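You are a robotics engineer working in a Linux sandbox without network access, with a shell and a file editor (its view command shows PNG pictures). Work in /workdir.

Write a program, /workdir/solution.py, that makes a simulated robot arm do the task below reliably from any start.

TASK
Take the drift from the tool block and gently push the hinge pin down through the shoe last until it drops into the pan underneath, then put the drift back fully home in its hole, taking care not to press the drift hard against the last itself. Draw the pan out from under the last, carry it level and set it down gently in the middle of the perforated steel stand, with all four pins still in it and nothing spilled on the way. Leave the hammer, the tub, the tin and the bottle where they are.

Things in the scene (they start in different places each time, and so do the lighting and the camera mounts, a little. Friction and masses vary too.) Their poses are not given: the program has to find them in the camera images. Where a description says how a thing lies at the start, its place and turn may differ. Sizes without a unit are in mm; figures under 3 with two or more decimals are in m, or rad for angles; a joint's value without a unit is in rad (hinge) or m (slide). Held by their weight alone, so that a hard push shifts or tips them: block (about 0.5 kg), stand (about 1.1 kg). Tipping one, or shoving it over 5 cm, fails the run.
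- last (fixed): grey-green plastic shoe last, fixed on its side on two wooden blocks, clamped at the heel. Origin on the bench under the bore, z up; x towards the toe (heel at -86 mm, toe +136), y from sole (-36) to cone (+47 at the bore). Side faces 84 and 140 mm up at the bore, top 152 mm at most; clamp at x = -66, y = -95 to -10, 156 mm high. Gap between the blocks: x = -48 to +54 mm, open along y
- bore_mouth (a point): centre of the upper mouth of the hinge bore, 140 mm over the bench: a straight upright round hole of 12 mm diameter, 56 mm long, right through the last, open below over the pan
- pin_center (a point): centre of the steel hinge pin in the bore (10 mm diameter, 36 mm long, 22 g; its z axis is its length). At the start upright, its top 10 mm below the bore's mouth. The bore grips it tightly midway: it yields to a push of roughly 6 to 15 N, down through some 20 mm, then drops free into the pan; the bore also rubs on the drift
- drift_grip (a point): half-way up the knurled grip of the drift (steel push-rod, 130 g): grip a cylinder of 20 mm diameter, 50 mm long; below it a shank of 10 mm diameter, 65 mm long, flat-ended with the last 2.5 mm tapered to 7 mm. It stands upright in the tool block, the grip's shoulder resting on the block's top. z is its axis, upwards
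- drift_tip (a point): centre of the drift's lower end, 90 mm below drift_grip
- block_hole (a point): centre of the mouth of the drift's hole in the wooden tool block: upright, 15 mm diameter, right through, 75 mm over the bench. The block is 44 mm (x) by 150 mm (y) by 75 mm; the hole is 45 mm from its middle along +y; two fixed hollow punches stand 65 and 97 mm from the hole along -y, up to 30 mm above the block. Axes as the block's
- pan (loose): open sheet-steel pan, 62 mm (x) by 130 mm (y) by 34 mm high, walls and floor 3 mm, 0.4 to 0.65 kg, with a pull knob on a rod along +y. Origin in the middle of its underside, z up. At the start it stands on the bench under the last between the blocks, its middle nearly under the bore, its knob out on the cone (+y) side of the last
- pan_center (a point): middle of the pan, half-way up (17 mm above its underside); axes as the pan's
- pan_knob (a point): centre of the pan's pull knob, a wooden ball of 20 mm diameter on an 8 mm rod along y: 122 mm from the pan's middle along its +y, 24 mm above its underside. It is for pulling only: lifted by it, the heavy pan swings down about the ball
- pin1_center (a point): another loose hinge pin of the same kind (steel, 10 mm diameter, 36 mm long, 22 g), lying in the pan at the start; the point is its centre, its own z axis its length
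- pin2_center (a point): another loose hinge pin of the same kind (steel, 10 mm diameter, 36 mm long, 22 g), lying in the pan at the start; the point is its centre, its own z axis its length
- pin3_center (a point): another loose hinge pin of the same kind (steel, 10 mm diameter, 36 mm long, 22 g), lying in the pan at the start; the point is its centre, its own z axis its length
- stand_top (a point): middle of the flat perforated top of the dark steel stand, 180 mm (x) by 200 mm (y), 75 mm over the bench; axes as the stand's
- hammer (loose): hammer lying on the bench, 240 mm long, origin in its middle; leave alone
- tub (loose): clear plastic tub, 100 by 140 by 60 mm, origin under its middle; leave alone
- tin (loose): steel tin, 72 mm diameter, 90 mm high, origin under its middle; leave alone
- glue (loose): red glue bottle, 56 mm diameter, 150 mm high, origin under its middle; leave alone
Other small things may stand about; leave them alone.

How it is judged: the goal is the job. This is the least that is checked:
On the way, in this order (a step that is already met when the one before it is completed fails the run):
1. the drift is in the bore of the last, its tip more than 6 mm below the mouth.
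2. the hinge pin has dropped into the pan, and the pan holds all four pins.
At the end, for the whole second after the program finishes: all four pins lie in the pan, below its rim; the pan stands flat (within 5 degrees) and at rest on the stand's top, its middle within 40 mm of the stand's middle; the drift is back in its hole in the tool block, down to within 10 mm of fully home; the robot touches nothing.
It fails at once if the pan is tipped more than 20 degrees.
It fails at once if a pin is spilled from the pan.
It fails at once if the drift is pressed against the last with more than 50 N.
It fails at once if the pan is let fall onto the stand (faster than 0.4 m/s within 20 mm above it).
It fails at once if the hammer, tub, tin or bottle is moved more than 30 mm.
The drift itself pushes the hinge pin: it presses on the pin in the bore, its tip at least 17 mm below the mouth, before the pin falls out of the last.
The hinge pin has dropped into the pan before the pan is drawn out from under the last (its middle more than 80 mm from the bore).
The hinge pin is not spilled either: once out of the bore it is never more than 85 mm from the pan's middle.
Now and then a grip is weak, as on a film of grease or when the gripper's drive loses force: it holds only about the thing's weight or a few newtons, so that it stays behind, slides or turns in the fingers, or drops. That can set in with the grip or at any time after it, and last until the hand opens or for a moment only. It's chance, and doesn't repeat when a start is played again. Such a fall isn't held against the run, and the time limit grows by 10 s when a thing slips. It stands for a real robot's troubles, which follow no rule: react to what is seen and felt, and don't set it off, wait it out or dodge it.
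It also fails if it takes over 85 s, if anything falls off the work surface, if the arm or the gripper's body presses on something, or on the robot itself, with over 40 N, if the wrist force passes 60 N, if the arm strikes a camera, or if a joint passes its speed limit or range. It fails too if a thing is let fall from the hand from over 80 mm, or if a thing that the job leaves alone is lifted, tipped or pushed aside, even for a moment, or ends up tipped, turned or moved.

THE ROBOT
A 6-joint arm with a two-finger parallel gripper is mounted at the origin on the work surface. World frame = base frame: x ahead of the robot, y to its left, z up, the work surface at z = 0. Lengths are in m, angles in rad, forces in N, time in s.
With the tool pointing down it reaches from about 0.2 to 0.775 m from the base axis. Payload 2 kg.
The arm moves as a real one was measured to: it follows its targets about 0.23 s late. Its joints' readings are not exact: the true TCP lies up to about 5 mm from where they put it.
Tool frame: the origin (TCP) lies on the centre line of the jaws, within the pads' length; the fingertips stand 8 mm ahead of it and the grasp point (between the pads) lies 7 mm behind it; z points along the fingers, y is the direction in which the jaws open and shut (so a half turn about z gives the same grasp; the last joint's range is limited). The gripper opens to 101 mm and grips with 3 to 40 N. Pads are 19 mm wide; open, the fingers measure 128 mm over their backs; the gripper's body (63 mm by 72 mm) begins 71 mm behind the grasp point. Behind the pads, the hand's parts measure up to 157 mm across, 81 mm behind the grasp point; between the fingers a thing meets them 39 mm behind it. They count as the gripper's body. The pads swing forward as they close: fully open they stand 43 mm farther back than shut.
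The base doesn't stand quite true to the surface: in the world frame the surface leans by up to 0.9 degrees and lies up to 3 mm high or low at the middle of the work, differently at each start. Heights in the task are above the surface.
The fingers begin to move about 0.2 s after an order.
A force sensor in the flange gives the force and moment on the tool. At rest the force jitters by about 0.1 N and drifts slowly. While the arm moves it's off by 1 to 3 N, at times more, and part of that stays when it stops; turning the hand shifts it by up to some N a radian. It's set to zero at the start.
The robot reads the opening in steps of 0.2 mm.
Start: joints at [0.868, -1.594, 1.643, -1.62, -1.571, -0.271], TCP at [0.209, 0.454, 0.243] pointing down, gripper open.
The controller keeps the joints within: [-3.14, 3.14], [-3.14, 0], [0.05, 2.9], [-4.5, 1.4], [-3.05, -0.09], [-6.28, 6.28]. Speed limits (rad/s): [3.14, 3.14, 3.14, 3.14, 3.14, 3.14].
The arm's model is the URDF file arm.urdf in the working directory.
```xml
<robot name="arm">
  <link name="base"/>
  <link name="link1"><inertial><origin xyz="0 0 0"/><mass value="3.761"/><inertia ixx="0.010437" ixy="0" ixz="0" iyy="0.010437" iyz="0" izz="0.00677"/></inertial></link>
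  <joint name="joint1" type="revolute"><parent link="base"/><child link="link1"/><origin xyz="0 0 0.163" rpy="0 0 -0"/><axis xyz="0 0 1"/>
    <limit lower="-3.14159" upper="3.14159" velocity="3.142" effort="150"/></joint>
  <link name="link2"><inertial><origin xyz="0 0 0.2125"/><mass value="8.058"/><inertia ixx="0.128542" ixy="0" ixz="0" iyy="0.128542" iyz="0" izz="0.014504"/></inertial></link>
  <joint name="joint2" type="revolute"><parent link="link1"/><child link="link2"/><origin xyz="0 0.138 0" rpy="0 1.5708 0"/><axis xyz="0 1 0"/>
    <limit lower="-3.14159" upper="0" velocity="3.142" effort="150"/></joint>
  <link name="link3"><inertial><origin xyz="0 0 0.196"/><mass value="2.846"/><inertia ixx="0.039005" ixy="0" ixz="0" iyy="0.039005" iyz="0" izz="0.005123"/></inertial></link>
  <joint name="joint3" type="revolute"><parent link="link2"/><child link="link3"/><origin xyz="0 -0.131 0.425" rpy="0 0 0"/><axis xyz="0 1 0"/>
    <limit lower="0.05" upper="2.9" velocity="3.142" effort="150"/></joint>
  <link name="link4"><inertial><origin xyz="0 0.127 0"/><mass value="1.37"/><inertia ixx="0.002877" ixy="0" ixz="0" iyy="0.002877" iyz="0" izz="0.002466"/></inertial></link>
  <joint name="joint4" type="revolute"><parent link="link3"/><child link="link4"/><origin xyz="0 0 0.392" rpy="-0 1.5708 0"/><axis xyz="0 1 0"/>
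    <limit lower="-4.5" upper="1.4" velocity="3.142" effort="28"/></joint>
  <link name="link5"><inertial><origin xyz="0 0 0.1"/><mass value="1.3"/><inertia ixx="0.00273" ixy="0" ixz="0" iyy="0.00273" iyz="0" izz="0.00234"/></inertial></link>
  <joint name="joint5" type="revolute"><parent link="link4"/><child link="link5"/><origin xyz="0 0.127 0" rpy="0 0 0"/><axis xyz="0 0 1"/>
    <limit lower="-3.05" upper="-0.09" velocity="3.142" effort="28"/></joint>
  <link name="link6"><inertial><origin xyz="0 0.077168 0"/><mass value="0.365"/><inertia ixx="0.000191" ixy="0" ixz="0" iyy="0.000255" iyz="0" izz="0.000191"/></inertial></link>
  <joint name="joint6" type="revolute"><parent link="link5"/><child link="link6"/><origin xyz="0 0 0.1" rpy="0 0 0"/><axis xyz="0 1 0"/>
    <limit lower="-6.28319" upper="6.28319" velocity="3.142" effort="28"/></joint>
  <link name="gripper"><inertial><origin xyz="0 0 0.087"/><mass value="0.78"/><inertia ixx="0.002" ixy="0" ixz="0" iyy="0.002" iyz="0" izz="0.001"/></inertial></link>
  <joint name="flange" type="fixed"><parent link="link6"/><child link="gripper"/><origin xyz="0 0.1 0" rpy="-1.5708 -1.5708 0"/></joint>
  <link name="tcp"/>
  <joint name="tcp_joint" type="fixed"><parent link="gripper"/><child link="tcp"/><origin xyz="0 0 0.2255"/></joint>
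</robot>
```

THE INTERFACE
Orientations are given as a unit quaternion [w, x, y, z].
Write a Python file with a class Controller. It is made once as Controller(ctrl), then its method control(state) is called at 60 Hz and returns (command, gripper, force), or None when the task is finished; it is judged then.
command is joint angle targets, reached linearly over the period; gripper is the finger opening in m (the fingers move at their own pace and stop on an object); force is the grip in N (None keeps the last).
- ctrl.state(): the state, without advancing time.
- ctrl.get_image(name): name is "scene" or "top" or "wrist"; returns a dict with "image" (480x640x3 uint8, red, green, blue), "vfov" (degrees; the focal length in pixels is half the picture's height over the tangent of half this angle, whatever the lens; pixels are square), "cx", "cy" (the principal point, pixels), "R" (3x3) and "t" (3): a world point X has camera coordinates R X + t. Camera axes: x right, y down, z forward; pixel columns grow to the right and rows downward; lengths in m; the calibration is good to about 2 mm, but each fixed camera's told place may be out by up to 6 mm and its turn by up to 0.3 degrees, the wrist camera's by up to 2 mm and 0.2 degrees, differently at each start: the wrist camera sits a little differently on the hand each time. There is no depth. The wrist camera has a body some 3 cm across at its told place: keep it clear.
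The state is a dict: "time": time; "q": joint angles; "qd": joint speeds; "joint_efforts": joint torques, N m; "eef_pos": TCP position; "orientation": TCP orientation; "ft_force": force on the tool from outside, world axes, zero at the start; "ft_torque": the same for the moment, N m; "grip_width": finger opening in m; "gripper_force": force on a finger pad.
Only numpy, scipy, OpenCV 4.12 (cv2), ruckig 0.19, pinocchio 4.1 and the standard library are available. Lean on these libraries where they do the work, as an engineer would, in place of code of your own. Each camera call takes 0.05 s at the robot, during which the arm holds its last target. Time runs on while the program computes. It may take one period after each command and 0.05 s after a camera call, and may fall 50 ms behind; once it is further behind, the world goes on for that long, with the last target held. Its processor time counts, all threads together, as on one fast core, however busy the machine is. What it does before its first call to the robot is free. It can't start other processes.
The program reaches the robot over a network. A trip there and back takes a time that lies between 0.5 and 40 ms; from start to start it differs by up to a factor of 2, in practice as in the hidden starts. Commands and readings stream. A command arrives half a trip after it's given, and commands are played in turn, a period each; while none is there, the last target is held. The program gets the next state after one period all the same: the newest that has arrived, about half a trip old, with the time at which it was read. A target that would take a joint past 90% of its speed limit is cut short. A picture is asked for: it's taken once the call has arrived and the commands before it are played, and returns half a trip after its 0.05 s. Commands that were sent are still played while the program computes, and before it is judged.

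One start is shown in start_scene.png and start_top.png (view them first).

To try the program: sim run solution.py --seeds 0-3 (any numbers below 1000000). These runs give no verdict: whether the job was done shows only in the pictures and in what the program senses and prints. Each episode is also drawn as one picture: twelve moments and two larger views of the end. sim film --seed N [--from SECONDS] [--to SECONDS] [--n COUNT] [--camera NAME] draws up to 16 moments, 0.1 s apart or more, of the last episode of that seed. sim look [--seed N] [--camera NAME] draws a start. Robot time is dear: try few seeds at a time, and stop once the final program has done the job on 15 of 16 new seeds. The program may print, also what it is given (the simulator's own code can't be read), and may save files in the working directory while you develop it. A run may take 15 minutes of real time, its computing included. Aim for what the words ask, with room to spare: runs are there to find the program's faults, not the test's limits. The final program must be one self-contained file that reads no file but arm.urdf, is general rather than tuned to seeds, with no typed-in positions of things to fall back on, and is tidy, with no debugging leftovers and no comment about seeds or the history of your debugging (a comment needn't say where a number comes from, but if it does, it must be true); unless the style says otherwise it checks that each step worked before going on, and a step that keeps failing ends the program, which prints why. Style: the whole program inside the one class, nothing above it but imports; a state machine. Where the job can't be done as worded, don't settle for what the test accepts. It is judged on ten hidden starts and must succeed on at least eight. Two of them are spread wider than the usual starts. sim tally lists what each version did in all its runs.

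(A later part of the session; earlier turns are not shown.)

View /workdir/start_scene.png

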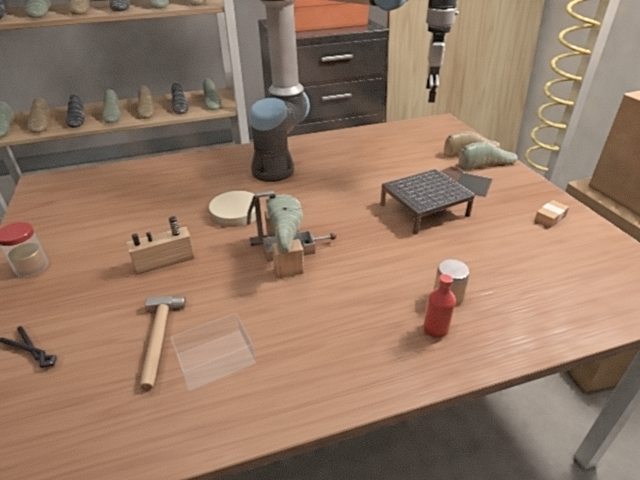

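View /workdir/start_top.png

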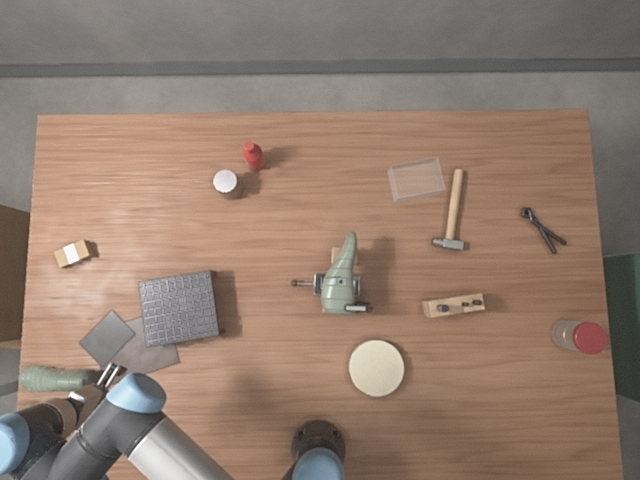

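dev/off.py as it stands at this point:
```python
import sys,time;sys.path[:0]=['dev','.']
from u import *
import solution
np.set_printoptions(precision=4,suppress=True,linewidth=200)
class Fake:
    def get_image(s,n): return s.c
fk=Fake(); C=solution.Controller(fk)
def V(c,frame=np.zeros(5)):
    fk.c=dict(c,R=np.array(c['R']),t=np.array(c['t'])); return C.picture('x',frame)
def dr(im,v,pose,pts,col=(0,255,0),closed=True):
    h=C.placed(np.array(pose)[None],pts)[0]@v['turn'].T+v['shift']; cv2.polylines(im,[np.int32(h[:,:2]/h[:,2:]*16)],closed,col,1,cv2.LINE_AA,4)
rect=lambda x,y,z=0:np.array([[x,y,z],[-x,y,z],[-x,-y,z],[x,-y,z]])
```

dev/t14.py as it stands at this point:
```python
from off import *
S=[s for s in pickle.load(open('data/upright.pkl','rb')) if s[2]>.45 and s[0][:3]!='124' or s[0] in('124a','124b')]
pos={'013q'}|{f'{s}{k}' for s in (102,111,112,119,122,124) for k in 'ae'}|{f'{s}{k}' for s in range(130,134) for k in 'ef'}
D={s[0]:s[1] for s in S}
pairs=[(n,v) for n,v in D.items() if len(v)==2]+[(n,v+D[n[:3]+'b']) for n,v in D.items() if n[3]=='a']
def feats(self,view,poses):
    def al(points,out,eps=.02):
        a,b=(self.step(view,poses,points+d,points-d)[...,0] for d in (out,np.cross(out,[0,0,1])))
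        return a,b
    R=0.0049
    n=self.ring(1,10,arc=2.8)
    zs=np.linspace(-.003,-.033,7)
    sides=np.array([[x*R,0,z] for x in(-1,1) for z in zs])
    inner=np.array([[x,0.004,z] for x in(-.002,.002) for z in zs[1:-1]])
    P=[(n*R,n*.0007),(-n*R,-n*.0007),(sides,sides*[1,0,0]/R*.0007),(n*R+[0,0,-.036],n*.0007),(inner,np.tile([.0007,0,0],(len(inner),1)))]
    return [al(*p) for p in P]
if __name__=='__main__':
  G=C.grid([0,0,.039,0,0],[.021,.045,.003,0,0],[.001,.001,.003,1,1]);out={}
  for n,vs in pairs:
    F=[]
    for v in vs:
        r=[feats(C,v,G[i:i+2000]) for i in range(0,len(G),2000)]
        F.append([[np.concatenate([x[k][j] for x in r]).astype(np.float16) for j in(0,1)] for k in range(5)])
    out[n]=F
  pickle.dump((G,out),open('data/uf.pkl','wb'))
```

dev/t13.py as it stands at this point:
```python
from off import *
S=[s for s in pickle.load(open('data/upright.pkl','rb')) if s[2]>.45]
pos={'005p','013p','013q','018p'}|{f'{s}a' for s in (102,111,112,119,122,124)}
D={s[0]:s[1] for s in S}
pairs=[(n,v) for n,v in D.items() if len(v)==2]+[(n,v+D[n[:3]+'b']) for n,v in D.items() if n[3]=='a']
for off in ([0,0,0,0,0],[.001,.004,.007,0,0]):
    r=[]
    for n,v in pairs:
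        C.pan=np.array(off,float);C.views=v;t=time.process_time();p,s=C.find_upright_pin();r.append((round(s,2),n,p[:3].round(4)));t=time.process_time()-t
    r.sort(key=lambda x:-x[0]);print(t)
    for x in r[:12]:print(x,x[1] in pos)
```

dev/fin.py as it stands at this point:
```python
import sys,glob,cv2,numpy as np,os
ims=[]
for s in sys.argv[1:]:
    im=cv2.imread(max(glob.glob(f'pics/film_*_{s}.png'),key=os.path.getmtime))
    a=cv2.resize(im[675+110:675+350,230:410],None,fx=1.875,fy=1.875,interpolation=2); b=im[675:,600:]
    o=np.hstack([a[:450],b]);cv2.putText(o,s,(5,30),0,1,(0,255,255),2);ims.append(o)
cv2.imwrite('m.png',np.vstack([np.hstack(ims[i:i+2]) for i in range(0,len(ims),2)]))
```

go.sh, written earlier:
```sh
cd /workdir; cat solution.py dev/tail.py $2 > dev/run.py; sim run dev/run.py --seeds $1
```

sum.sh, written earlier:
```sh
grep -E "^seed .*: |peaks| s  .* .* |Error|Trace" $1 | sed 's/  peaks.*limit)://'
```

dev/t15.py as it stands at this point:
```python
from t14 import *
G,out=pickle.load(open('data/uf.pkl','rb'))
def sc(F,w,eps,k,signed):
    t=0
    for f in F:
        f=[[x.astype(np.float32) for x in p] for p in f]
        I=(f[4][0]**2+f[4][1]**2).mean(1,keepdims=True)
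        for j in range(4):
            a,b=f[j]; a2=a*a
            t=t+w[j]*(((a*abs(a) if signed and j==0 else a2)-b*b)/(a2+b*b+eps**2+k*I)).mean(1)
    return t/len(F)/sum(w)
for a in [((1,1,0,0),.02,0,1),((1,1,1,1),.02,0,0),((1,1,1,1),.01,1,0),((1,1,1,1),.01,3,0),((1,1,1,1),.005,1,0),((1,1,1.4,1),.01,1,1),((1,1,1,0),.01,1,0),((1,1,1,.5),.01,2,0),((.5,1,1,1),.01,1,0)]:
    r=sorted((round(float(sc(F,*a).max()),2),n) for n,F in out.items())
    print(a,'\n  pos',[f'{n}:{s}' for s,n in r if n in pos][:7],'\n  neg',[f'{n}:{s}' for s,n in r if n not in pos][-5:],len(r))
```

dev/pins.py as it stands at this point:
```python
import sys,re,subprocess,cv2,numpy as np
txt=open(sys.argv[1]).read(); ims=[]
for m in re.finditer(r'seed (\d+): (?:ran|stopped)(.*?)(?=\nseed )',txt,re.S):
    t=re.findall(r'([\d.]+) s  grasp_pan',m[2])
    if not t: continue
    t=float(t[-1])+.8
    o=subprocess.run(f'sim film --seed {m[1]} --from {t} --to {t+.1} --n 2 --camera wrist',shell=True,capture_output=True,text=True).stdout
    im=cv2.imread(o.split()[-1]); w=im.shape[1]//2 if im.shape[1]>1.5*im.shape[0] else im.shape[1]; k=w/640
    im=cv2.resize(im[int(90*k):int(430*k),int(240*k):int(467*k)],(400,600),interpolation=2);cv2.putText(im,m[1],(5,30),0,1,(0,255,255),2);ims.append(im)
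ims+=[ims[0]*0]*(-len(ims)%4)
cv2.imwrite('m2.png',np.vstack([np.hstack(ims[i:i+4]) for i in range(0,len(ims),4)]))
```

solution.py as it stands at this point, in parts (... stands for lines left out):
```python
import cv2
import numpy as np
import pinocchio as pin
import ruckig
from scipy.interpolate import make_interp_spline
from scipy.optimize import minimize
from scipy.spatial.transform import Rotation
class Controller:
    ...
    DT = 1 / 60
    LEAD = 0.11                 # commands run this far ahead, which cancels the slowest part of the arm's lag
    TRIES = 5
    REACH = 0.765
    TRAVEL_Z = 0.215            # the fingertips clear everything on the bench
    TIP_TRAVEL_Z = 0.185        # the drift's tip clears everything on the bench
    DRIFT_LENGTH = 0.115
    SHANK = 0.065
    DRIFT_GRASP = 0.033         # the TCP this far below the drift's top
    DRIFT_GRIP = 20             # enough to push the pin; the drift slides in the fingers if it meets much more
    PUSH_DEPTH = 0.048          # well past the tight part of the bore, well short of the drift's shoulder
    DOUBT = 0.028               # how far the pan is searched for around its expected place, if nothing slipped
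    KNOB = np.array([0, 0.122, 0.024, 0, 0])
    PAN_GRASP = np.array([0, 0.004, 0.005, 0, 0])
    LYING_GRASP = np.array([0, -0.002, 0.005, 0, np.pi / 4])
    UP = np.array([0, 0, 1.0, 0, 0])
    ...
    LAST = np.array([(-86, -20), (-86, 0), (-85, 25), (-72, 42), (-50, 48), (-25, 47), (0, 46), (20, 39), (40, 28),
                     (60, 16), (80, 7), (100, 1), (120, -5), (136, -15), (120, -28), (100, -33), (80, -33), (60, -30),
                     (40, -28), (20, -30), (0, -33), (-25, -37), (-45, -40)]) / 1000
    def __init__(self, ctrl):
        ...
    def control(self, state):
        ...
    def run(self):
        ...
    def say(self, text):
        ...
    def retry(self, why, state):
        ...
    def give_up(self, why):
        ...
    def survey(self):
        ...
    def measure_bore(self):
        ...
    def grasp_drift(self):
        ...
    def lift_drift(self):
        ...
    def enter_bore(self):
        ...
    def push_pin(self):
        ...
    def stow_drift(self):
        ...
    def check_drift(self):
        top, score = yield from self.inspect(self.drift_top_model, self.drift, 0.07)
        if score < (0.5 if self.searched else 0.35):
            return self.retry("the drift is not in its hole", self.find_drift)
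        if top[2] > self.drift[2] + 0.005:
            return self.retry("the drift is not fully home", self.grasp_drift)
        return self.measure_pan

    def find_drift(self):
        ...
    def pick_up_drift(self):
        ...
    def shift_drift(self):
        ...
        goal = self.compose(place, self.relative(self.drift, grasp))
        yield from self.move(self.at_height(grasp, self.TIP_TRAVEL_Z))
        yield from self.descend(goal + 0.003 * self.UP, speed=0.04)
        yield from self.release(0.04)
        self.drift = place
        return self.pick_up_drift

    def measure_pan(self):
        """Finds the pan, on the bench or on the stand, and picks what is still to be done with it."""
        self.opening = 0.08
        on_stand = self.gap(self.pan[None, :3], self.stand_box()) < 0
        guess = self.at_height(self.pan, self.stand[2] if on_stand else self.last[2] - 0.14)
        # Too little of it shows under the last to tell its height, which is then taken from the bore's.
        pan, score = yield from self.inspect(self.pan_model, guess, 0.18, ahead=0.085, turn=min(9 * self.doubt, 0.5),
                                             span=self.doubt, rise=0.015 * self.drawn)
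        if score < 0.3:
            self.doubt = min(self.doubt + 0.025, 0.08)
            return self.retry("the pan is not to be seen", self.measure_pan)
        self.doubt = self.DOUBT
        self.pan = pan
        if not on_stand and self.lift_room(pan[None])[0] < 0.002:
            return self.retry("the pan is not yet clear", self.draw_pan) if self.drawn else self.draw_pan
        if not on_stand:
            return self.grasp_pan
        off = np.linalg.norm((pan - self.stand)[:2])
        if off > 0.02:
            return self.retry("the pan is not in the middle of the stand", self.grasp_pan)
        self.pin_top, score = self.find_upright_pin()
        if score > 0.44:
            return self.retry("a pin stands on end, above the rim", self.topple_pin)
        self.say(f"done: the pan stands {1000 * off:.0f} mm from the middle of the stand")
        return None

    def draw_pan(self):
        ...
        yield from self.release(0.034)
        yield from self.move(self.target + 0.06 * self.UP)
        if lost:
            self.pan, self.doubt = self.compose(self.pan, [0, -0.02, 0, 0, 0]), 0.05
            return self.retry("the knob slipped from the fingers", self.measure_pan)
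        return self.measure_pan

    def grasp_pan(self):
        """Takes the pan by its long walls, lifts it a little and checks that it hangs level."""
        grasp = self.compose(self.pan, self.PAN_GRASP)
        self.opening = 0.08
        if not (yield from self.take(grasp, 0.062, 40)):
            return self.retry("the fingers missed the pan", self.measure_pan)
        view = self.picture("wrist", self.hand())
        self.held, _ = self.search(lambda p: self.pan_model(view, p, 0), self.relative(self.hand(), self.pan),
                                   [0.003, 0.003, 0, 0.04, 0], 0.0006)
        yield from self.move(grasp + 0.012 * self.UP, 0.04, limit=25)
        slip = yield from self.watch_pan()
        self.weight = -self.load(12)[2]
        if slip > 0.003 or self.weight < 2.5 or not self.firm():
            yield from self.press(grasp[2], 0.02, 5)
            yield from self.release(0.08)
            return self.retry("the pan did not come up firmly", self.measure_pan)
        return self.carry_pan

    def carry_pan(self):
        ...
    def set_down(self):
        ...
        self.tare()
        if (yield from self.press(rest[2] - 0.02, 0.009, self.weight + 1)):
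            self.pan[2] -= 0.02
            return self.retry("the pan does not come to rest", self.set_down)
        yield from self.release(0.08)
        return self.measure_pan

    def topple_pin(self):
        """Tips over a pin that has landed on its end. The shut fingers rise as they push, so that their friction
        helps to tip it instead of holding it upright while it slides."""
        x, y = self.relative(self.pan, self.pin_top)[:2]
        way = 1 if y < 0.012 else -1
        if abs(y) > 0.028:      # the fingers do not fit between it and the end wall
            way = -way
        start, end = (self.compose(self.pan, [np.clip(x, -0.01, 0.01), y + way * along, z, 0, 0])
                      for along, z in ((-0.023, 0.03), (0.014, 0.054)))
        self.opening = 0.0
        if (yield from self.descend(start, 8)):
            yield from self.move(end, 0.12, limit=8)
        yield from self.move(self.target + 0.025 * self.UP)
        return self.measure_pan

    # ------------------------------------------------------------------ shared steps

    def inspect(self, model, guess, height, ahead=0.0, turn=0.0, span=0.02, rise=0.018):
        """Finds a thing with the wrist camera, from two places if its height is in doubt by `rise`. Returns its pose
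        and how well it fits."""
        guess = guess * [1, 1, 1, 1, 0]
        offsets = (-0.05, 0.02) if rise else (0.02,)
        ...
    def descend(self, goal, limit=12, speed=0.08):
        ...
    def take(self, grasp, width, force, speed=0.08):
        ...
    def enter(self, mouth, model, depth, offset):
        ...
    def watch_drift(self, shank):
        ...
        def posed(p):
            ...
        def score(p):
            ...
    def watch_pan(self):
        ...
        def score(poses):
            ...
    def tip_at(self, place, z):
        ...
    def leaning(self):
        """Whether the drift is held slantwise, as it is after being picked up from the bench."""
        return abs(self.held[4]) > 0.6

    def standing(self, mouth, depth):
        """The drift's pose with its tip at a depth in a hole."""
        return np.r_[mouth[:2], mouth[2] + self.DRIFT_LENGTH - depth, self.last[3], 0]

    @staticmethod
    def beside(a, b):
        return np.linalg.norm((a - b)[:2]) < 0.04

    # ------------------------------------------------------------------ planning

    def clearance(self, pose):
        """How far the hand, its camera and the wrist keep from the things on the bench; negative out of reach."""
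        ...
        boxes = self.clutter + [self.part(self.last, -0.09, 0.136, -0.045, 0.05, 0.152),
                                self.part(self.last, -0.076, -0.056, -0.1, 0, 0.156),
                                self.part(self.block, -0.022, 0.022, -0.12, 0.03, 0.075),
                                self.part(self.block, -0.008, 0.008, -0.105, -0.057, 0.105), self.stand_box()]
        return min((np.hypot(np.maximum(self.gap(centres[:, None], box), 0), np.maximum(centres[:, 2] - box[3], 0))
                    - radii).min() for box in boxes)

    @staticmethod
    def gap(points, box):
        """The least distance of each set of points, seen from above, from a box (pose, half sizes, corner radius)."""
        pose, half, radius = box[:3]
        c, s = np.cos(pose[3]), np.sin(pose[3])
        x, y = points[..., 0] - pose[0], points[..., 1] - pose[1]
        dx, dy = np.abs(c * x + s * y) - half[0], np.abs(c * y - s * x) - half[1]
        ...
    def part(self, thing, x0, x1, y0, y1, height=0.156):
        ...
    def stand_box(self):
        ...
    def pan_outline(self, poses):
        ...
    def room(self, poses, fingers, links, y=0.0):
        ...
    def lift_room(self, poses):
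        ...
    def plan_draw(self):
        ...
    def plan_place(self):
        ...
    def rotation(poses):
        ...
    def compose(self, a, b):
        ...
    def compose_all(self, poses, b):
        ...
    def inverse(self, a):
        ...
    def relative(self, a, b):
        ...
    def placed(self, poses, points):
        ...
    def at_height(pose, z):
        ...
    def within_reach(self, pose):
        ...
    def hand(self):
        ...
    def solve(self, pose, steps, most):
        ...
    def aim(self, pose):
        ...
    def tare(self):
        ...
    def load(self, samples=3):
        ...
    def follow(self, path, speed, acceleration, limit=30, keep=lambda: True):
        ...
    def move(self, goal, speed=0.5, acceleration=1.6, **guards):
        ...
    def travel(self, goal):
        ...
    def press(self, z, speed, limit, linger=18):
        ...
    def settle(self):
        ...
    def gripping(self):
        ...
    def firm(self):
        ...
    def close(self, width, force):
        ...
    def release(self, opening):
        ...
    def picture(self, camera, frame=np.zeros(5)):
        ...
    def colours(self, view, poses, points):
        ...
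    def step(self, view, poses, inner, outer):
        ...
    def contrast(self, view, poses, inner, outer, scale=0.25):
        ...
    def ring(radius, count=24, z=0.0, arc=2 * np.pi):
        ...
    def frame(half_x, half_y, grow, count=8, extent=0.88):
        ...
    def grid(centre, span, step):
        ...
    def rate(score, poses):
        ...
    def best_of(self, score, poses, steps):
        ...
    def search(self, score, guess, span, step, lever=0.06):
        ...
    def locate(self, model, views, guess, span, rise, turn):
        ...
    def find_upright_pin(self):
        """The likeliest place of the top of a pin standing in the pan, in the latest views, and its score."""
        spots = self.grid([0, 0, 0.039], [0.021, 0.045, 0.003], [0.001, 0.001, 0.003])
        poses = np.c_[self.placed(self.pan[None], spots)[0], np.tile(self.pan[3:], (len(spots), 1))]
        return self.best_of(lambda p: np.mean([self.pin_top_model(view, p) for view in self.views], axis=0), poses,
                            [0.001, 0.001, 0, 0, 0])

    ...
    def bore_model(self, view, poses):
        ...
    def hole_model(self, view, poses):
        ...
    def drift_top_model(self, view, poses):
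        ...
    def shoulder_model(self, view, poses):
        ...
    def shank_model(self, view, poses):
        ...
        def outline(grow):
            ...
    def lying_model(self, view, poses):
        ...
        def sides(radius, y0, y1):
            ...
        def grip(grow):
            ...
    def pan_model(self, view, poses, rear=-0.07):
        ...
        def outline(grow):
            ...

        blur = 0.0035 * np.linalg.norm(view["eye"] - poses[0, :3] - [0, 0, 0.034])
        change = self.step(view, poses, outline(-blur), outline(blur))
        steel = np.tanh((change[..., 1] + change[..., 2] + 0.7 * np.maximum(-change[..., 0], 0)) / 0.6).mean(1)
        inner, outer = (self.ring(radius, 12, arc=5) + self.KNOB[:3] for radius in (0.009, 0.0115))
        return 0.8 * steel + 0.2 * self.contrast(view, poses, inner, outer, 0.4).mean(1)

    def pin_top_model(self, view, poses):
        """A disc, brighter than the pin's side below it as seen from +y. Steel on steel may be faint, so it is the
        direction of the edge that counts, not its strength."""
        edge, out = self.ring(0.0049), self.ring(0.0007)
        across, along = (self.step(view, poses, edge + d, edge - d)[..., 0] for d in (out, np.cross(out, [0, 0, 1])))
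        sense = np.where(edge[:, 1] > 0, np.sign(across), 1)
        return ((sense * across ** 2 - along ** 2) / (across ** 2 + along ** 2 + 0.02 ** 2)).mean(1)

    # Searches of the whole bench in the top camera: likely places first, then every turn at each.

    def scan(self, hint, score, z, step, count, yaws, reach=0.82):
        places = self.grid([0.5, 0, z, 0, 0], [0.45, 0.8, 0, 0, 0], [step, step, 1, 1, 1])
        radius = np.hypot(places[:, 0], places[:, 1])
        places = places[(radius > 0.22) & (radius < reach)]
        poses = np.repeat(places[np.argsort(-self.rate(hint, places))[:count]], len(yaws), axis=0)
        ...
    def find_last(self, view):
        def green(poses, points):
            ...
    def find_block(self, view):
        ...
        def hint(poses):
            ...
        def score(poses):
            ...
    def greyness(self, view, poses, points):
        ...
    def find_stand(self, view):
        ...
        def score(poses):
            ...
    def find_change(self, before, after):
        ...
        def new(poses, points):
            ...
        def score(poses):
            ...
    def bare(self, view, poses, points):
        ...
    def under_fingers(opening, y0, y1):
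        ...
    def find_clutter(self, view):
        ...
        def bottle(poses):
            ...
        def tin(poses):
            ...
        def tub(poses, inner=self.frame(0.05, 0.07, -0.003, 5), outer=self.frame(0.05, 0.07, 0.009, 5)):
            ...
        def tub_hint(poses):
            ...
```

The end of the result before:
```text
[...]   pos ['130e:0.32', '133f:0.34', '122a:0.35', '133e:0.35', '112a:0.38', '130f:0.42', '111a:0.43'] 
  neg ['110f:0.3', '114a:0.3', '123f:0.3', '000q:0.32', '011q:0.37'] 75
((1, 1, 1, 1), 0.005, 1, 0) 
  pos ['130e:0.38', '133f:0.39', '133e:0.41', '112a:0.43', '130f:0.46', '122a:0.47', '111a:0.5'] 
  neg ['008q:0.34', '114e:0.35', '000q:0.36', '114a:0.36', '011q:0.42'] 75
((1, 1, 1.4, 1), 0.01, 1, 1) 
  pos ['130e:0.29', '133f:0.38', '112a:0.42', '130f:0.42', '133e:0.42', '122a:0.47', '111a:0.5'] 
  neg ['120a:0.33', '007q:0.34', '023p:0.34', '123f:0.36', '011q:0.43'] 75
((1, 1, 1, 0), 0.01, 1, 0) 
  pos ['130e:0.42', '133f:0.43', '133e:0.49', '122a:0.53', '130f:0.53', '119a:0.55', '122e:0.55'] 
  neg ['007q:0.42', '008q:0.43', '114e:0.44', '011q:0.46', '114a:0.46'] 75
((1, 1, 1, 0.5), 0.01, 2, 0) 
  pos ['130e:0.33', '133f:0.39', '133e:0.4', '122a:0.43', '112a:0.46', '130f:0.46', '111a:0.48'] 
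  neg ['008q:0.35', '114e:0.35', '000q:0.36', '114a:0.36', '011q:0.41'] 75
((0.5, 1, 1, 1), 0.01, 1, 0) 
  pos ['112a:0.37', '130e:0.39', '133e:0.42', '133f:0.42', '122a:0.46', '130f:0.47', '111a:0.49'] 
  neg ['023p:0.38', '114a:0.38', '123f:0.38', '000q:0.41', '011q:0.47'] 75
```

```bash
cd /workdir; cat > dev/t16.py <<'E'
from off import *
ims=[]
for f in sys.argv[1:]:
    pics,log=pickle.load(open(f'data/r{f}.pkl','rb'))
    G=[c for c in pics if c['tag']=='measure_pan']
    for cs in zip(G,G[1:]):
        if cs[1]['state']['time']-cs[0]['state']['time']>1.3: continue
        vs=[V(c) for c in cs];C.now=cs[1]['state'];C.target=np.zeros(5);h=C.hand()
        C.pan,s=max((C.locate(C.pan_model,vs,C.compose(h,np.array([0,-y,-.18,0,0]))*[1,1,1,1,0],.04,.015,.3) for y in (.035,.105)),key=lambda r:r[1])
        C.views=vs;p,sc=C.find_upright_pin();print(f,round(cs[0]['state']['time'],1),round(s,2),round(sc,2),C.relative(C.pan,p)[:3])
        if sc>.4:
            print('   by z',[round(C.search(lambda q:np.mean([C.pin_top_model(v,q) for v in vs],0),C.at_height(p,C.pan[2]+z),[.006,.006,0,0,0],.001)[1],2) for z in np.arange(.027,.052,.003)],'each',[round(C.search(lambda q:C.pin_top_model(v,q),p,[.002,.002,0,0,0],.0005)[1],2) for v in vs])
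        ims+=[c['image'][100:380,260:440,::-1] for c in cs]
ims+=[ims[0]*0]*(-len(ims)%6)
cv2.imwrite('m.png',cv2.resize(np.vstack([np.hstack(ims[i:i+6]) for i in range(0,len(ims),6)]),None,fx=1.7,fy=1.7))
E
python3 dev/t16.py 005 013 018; bash dev/go.sh 132 | sed -n '/grasp_pan/,$p;/data\/r/p;/peaks/p'; python3 dev/t16.py 026
```

View /workdir/m.png

```text
005 52.2 0.47 0.27 [-0.018  0.019  0.036]
005 61.4 0.79 0.53 [0.0023 0.0103 0.039 ]
   by z [np.float64(0.43), np.float64(0.55), np.float64(0.61), np.float64(0.61), np.float64(0.54), np.float64(0.44), np.float64(0.38), np.float64(0.25), np.float64(0.17)] each [np.float64(0.7), np.float64(0.51)]
005 76.5 0.61 0.28 [ 0.0098 -0.0171  0.036 ]
013 31.2 0.54 0.23 [-0.0191  0.0018  0.036 ]
013 38.9 0.85 0.78 [0.0056 0.0053 0.036 ]
   by z [np.float64(0.63), np.float64(0.75), np.float64(0.78), np.float64(0.78), np.float64(0.77), np.float64(0.71), np.float64(0.62), np.float64(0.51), np.float64(0.47)] each [np.float64(0.68), np.float64(0.9)]
013 48.8 0.85 0.75 [0.0069 0.0348 0.039 ]
   by z [np.float64(0.47), np.float64(0.52), np.float64(0.65), np.float64(0.68), np.float64(0.75), np.float64(0.7), np.float64(0.58), np.float64(0.47), np.float64(0.36)] each [np.float64(0.71), np.float64(0.81)]
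013 59.7 0.71 0.6 [0.0066 0.0345 0.039 ]
   by z [np.float64(0.43), np.float64(0.48), np.float64(0.53), np.float64(0.58), np.float64(0.6), np.float64(0.62), np.float64(0.56), np.float64(0.52), np.float64(0.42)] each [np.float64(0.65), np.float64(0.63)]
018 41.5 0.55 0.37 [-0.0217  0.0174  0.039 ]
018 49.6 0.85 0.62 [ 0.0006 -0.0116  0.036 ]
   by z [np.float64(0.62), np.float64(0.66), np.float64(0.65), np.float64(0.64), np.float64(0.61), np.float64(0.54), np.float64(0.39), np.float64(0.29), np.float64(0.2)] each [np.float64(0.61), np.float64(0.75)]
018 63.5 0.64 0.29 [ 0.0138 -0.009   0.036 ]
  peaks (forces smoothed over 0.04 s; joint_speed as a share of its limit): {'wrist_N': 9.25, 'joint_speed': 0.45}
    data/r026.pkl
     38.0 s  grasp_pan
         pan held [ 0.001  -0.0041 -0.0053  0.0013 -0.    ] 0.0 [ 0.4868  0.0636 -7.2424]
     41.3 s  carry_pan
         pan held [ 0.001  -0.0041 -0.0053  0.0013 -0.    ] 0.0 [ 0.075  -0.0309 -7.0868]
         pan held [ 0.001  -0.0041 -0.0053  0.0013 -0.    ] 0.0 [-0.0503  0.0441 -6.6971]
     44.6 s  set_down
         press stop 47.0 0.0625 0.0795 [-1.4257 -0.5242  8.5606]
     47.3 s  measure_pan
         locate pan_model [ 0.3968  0.4185  0.0751 -0.1832  0.    ] d [-0.0006  0.     -0.0022  0.0007] 0.73
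     49.6 s  a pin stands on end, above the rim
     49.6 s  topple_pin
     52.9 s  measure_pan
         locate pan_model [ 0.3967  0.4185  0.0751 -0.1837  0.    ] d [-0.0001  0.     -0.0021 -0.0006] 0.72
     54.9 s  done: the pan stands 1 mm from the middle of the stand
seed 132 drawn, picture: /workdir/pics/film_61_132.png
1 run
026 37.2 0.86 0.76 [-0.0057  0.006   0.039 ]
   by z [np.float64(0.54), np.float64(0.61), np.float64(0.71), np.float64(0.75), np.float64(0.76), np.float64(0.73), np.float64(0.6), np.float64(0.45), np.float64(0.37)] each [np.float64(0.79), np.float64(0.78)]
026 48.7 0.73 0.44 [-0.006   0.0064  0.039 ]
   by z [np.float64(0.52), np.float64(0.48), np.float64(0.45), np.float64(0.46), np.float64(0.44), np.float64(0.42), np.float64(0.38), np.float64(0.34), np.float64(0.29)] each [np.float64(0.7), np.float64(0.31)]
026 54.1 0.72 0.23 [ 0.015 -0.002  0.036]
```

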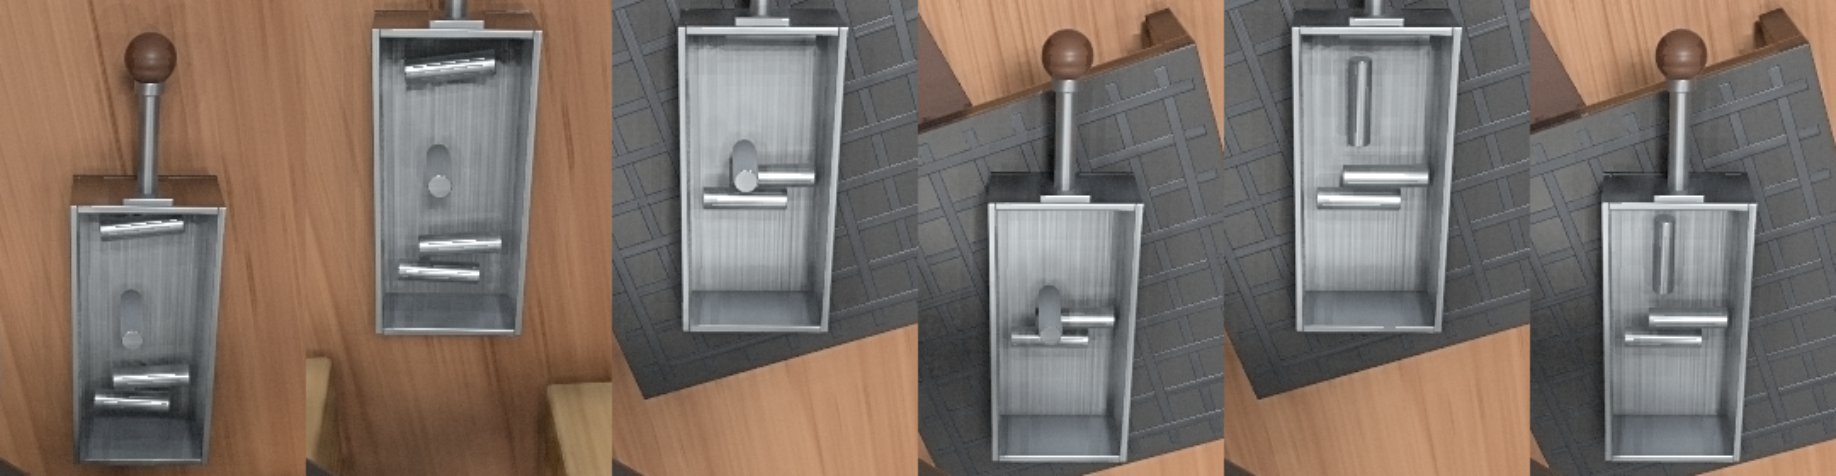

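```bash
cd /workdir; cat > dev/t17.py <<'E'
from t14 import *
G,out=pickle.load(open('data/uf.pkl','rb'))
for f,ts in (('005',[61.4]),('013',[38.9,48.8]),('018',[49.6]),('026',[37.2,48.7])):
    pics,log=pickle.load(open(f'data/r{f}.pkl','rb'));P=[c for c in pics if c['tag']=='measure_pan']
    for cs in zip(P,P[1:]):
        if min(abs(cs[0]['state']['time']-t) for t in ts)>.1: continue
        vs=[V(c) for c in cs];C.now=cs[1]['state'];C.target=np.zeros(5);h=C.hand()
        pan,s=max((C.locate(C.pan_model,vs,C.compose(h,np.array([0,-y,-.18,0,0]))*[1,1,1,1,0],.04,.015,.3) for y in (.035,.105)),key=lambda r:r[1])
        F=[]
        for c in cs:
            v=V(c,pan);r=[feats(C,v,G[i:i+2000]) for i in range(0,len(G),2000)]
            F.append([[np.concatenate([x[k][j] for x in r]).astype(np.float16) for j in(0,1)] for k in range(5)])
        out['R%s_%d'%(f,cs[0]['state']['time'])]=F
pickle.dump((G,out),open('data/uf.pkl','wb'))
E
python3 dev/t17.py; python3 - <<'E'
s=open('dev/t15.py').read()
s=s[:s.index('for a in [')]+'''pos|={n for n in out if n[0]=='R'}
for a in [((1,1,0,0),.02,0,1),((1,1,0,0),.02,0,0),((1,1,0,0),.01,1,0),((1,1,0,0),.01,2,0),((1,1,.5,0),.01,1,0),((1,1,.5,.5),.01,1,0),((1,1,.3,.3),.01,2,0),((1,1,.5,.3),.015,.5,1),((1,1,0,.5),.01,1,0),((1,1,.5,.5),.02,1,0)]:
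    r=sorted((round(float(sc(F,*a).max()),2),n) for n,F in out.items())
    print(a,'\\n  pos',[f'{n}:{s}' for s,n in r if n in pos][:7],'\\n  neg',[f'{n}:{s}' for s,n in r if n not in pos][-5:],len(r))
'''
open('dev/t15.py','w').write(s)
E
python3 dev/t15.py
```

```text
((1, 1, 0, 0), 0.02, 0, 1) 
  pos ['130e:0.33', 'R026_48:0.44', 'R005_61:0.48', '130f:0.49', '133f:0.5', '122e:0.54', '133e:0.55'] 
  neg ['015q:0.33', '008q:0.34', '115e:0.34', '121a:0.35', '131g:0.37'] 81
((1, 1, 0, 0), 0.02, 0, 0) 
  pos ['130e:0.47', 'R026_48:0.49', '133f:0.5', '133e:0.55', '130f:0.57', '013q:0.6', 'R005_61:0.61'] 
  neg ['105a:0.47', '113e:0.47', '114f:0.47', '121a:0.47', '131g:0.47'] 81
((1, 1, 0, 0), 0.01, 1, 0) 
  pos ['130e:0.41', '133f:0.44', '133e:0.48', 'R026_48:0.48', 'R005_61:0.5', '130f:0.53', '111a:0.54'] 
  neg ['023p:0.38', '110f:0.38', '113e:0.39', '110a:0.42', '131g:0.42'] 81
((1, 1, 0, 0), 0.01, 2, 0) 
  pos ['130e:0.37', '133f:0.39', '133e:0.42', '122a:0.46', 'R005_61:0.46', 'R026_48:0.47', '111a:0.49'] 
  neg ['023p:0.37', '110f:0.37', '113e:0.37', '131g:0.38', '110a:0.4'] 81
((1, 1, 0.5, 0), 0.01, 1, 0) 
  pos ['130e:0.42', '133f:0.42', '133e:0.49', 'R005_61:0.51', 'R026_48:0.52', '122e:0.53', '130f:0.53'] 
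  neg ['114e:0.38', '011q:0.39', '113e:0.39', '131g:0.41', '114a:0.42'] 81
((1, 1, 0.5, 0.5), 0.01, 1, 0) 
  pos ['130e:0.36', '133f:0.39', '133e:0.43', '130f:0.47', '122a:0.49', 'R005_61:0.5', '111a:0.51'] 
  neg ['114e:0.33', '131g:0.33', '113e:0.34', '114a:0.36', '011q:0.37'] 81
((1, 1, 0.3, 0.3), 0.01, 2, 0) 
  pos ['130e:0.33', '133f:0.37', '133e:0.4', '122a:0.43', '130f:0.46', 'R005_61:0.46', '111a:0.47'] 
  neg ['113e:0.31', '023p:0.32', '114a:0.32', '011q:0.33', '131g:0.33'] 81
((1, 1, 0.5, 0.3), 0.015, 0.5, 1) 
  pos ['130e:0.28', '133f:0.39', '130f:0.45', 'R005_61:0.47', '133e:0.48', '122e:0.52', 'R026_48:0.52'] 
  neg ['000q:0.27', '007q:0.27', '016q:0.27', '123f:0.28', '011q:0.35'] 81
((1, 1, 0, 0.5), 0.01, 1, 0) 
  pos ['130e:0.36', '133f:0.37', '133e:0.41', '130f:0.46', '122a:0.48', '111a:0.49', 'R005_61:0.49'] 
  neg ['110f:0.31', '023p:0.32', '131g:0.32', '110a:0.33', '113e:0.33'] 81
((1, 1, 0.5, 0.5), 0.02, 1, 0) 
  pos ['130e:0.35', '133f:0.39', '133e:0.42', '130f:0.46', '122a:0.48', 'R005_61:0.49', '111a:0.51'] 
  neg ['113e:0.32', '114e:0.32', '131g:0.33', '011q:0.35', '114a:0.35'] 81
```

```bash
cd /workdir; python3 - <<'E'
s=open('solution.py').read()
def rep(a,b):
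    global s
    assert s.count(a)==1,a
    s=s.replace(a,b)
a=s.index("    def pin_top_model(");b=s.index("    # Searches of the whole bench")
s=s[:a]+'''    def upright_pin_model(self, view, poses):
        """From the middle of its top, seen from +y: the top, brighter than the smooth side below it, then the sides
        and the foot. Steel on steel may be faint, so the direction of an edge counts, not its strength."""
        normals = np.r_[self.ring(1, 10, arc=2.8), -self.ring(1, 10, arc=2.8), [[-1, 0, 0], [1, 0, 0]] * 3,
                        self.ring(1, 3, arc=2.8)]
        depths = np.repeat([0, 0.006, 0.018, 0.03, 0.036], [20, 2, 2, 2, 3])
        edge, out = 0.0049 * normals - np.outer(depths, [0, 0, 1]), 0.0007 * normals
        across, along = (self.step(view, poses, edge + d, edge - d)[..., 0] for d in (out, np.cross(out, [0, 0, 1])))
        side = self.grid([0, 0.004, -0.018], [0.002, 0, 0.01], [0.002, 1, 0.01])
        rough = np.mean(self.step(view, poses, side + [0.0007, 0, 0], side - [0.0007, 0, 0])[..., :1] ** 2, axis=1)
        sense = np.where(np.arange(len(edge)) < 10, np.sign(across), 1)
        return ((sense * across ** 2 - along ** 2) / (across ** 2 + along ** 2 + rough + 0.015 ** 2)).mean(1)

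'''+s[b:]
rep("""        return self.best_of(lambda p: np.mean([self.pin_top_model(view, p) for view in self.views], axis=0), poses,
                            [0.001, 0.001, 0, 0, 0])""","""        return self.best_of(lambda p: np.mean([self.upright_pin_model(view, p) for view in self.views], axis=0),
                            poses, [0.001, 0.001, 0, 0, 0])""")
rep("if score > 0.44:","if score > 0.37:")
rep('''        if not on_stand:
            return self.grasp_pan
''','''        if self.pin_top is None:    # a pin on end can be too faint to see, so it is first sought where it lands
            self.pin_top = pan
            return self.topple_pin
        if not on_stand:
            return self.grasp_pan
''')
a=s.index("    def topple_pin(");b=s.index("    # ------------------------------------------------------------------ shared steps")
s=s[:a]+s[b:]
rep("    def grasp_pan(self):",'''    def topple_pin(self):
        """The hinge pin can land on its end and stand above the rim. The shut fingers pass above the pins that lie
        and rise as they push it, so that their friction helps to tip it. The result is checked on the stand."""
        x, y = self.relative(self.pan, self.pin_top)[:2]
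        way = 1 if y < 0.012 else -1
        if abs(y) > 0.03:       # the fingers do not fit between it and the end wall
            way = -way
        start, end = (self.compose(self.pan, [*np.clip([x, y + way * along], [-0.01, -0.05], [0.01, 0.05]), z, 0, 0])
                      for along, z in ((-0.031, 0.027), (0.019, 0.054)))
        self.opening = 0.0
        passed = (yield from self.descend(start, 8)) and (yield from self.move(end, 0.12, limit=8))
        yield from self.move(self.at_height(self.target, end[2] + 0.008))
        return self.grasp_pan if passed and not self.on_stand() else self.measure_pan

    def grasp_pan(self):''')
rep("        on_stand = self.gap(self.pan[None, :3], self.stand_box()) < 0\n","        on_stand = self.on_stand()\n")
rep('''    @staticmethod
    def beside(''','''    def on_stand(self):
        return self.gap(self.pan[None, :3], self.stand_box()) < 0

    @staticmethod
    def beside(''')
open('solution.py','w').write(s)
E
awk 'length>120' solution.py
cat > dev/t13.py <<'E'
from t14 import *
r=[]
for n,v in pairs:
    C.pan=np.zeros(5);C.views=v;t=time.process_time();p,s=C.find_upright_pin();r.append((round(float(s),2),n));t=time.process_time()-t
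r.sort();print(t,[x for x in r if x[1] in pos][:8],[x for x in r if x[1] not in pos][-6:])
E
python3 dev/t13.py; sed -i '/if sc>.4/,+1d' dev/t16.py; python3 dev/t16.py 005 013 018 026 025 024
```

```text
0.4069582310000044 [(0.39, '130e'), (0.48, '133f'), (0.49, '130f'), (0.52, '133e'), (0.56, '112a'), (0.58, '111a'), (0.6, '122a'), (0.61, '122e')] [(0.31, '120a'), (0.31, '123f'), (0.31, '125f'), (0.33, '116a'), (0.34, '015q'), (0.36, '011q')]
005 52.2 0.47 0.26 [-0.0189  0.002   0.039 ]
005 61.4 0.79 0.52 [0.0023 0.0108 0.039 ]
005 76.5 0.61 0.22 [-0.0003  0.0002  0.036 ]
013 31.2 0.54 0.29 [0.0045 0.0044 0.036 ]
013 38.9 0.85 0.7 [0.0051 0.0079 0.042 ]
013 48.8 0.85 0.71 [0.0065 0.0348 0.039 ]
013 59.7 0.71 0.63 [0.007  0.0332 0.036 ]
018 41.5 0.55 0.27 [-0.0221  0.016   0.036 ]
018 49.6 0.85 0.67 [ 0.0008 -0.0112  0.036 ]
018 63.5 0.64 0.26 [0.0121 0.0213 0.042 ]
026 37.2 0.86 0.73 [-0.0053  0.0042  0.036 ]
026 48.7 0.73 0.57 [-0.0053  0.005   0.036 ]
026 54.1 0.72 0.27 [-0.0183  0.0371  0.042 ]
025 38.6 0.86 0.25 [-0.0161  0.0419  0.036 ]
025 51.4 0.63 0.2 [ 0.0179 -0.0057  0.039 ]
024 38.2 0.79 0.26 [ 0.0051 -0.002   0.036 ]
024 53.8 0.66 0.24 [0.0002 0.0421 0.036 ]
```

```bash
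cd /workdir; sed -i 's/if score > 0.37:/if score > 0.38:/; s/((-0.031, 0.027), (0.019, 0.054))/((-0.031, 0.029), (0.019, 0.053))/' solution.py; md5sum solution.py; sed -i "s/grasp_pan'/topple_pin'/; s/float(t\[-1\])+.8/float(t[0])+.75/; s/im\[int(90\*k):int(430\*k),int(240\*k):int(467\*k)\]/im[int(0*k):int(300*k),int(250*k):int(450*k)]/" dev/pins.py; sim run solution.py --seeds 140-143 > w2.txt; bash dev/sum.sh w2.txt; python3 dev/fin.py 140 141 142 143; python3 dev/pins.py w2.txt
```

View /workdir/m.png

View /workdir/m2.png

```text
c191c80753af193c2e9b58b547240128  solution.py
seed 140: ran (58.59 s, 1.02 s of it while the program computed)
 {'wrist_N': 8.58, 'joint_speed': 0.41}
     18.0 s  the drift is 47 mm deep, pushed with up to 7 N
     56.9 s  done: the pan stands 1 mm from the middle of the stand
seed 141: ran (55.48 s, 0.97 s of it while the program computed)
 {'wrist_N': 8.78, 'joint_speed': 0.4}
     18.2 s  the drift is 47 mm deep, pushed with up to 7 N
     53.9 s  done: the pan stands 0 mm from the middle of the stand
seed 142: ran (59.96 s, 0.87 s of it while the program computed)
 {'wrist_N': 9.98, 'joint_speed': 0.43}
     10.4 s  the drift did not come up firmly
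     24.4 s  the drift is 48 mm deep, pushed with up to 7 N
     58.3 s  done: the pan stands 0 mm from the middle of the stand
seed 143: ran (57.68 s, 0.84 s of it while the program computed)
 {'wrist_N': 10.05, 'joint_speed': 0.43}
     18.4 s  the drift is 47 mm deep, pushed with up to 8 N
     56.0 s  done: the pan stands 0 mm from the middle of the stand
seed 140 drawn, picture: /workdir/pics/film_65_140.png
seed 141 drawn, picture: /workdir/pics/film_65_141.png
seed 142 drawn, picture: /workdir/pics/film_65_142.png
seed 143 drawn, picture: /workdir/pics/film_65_143.png
```

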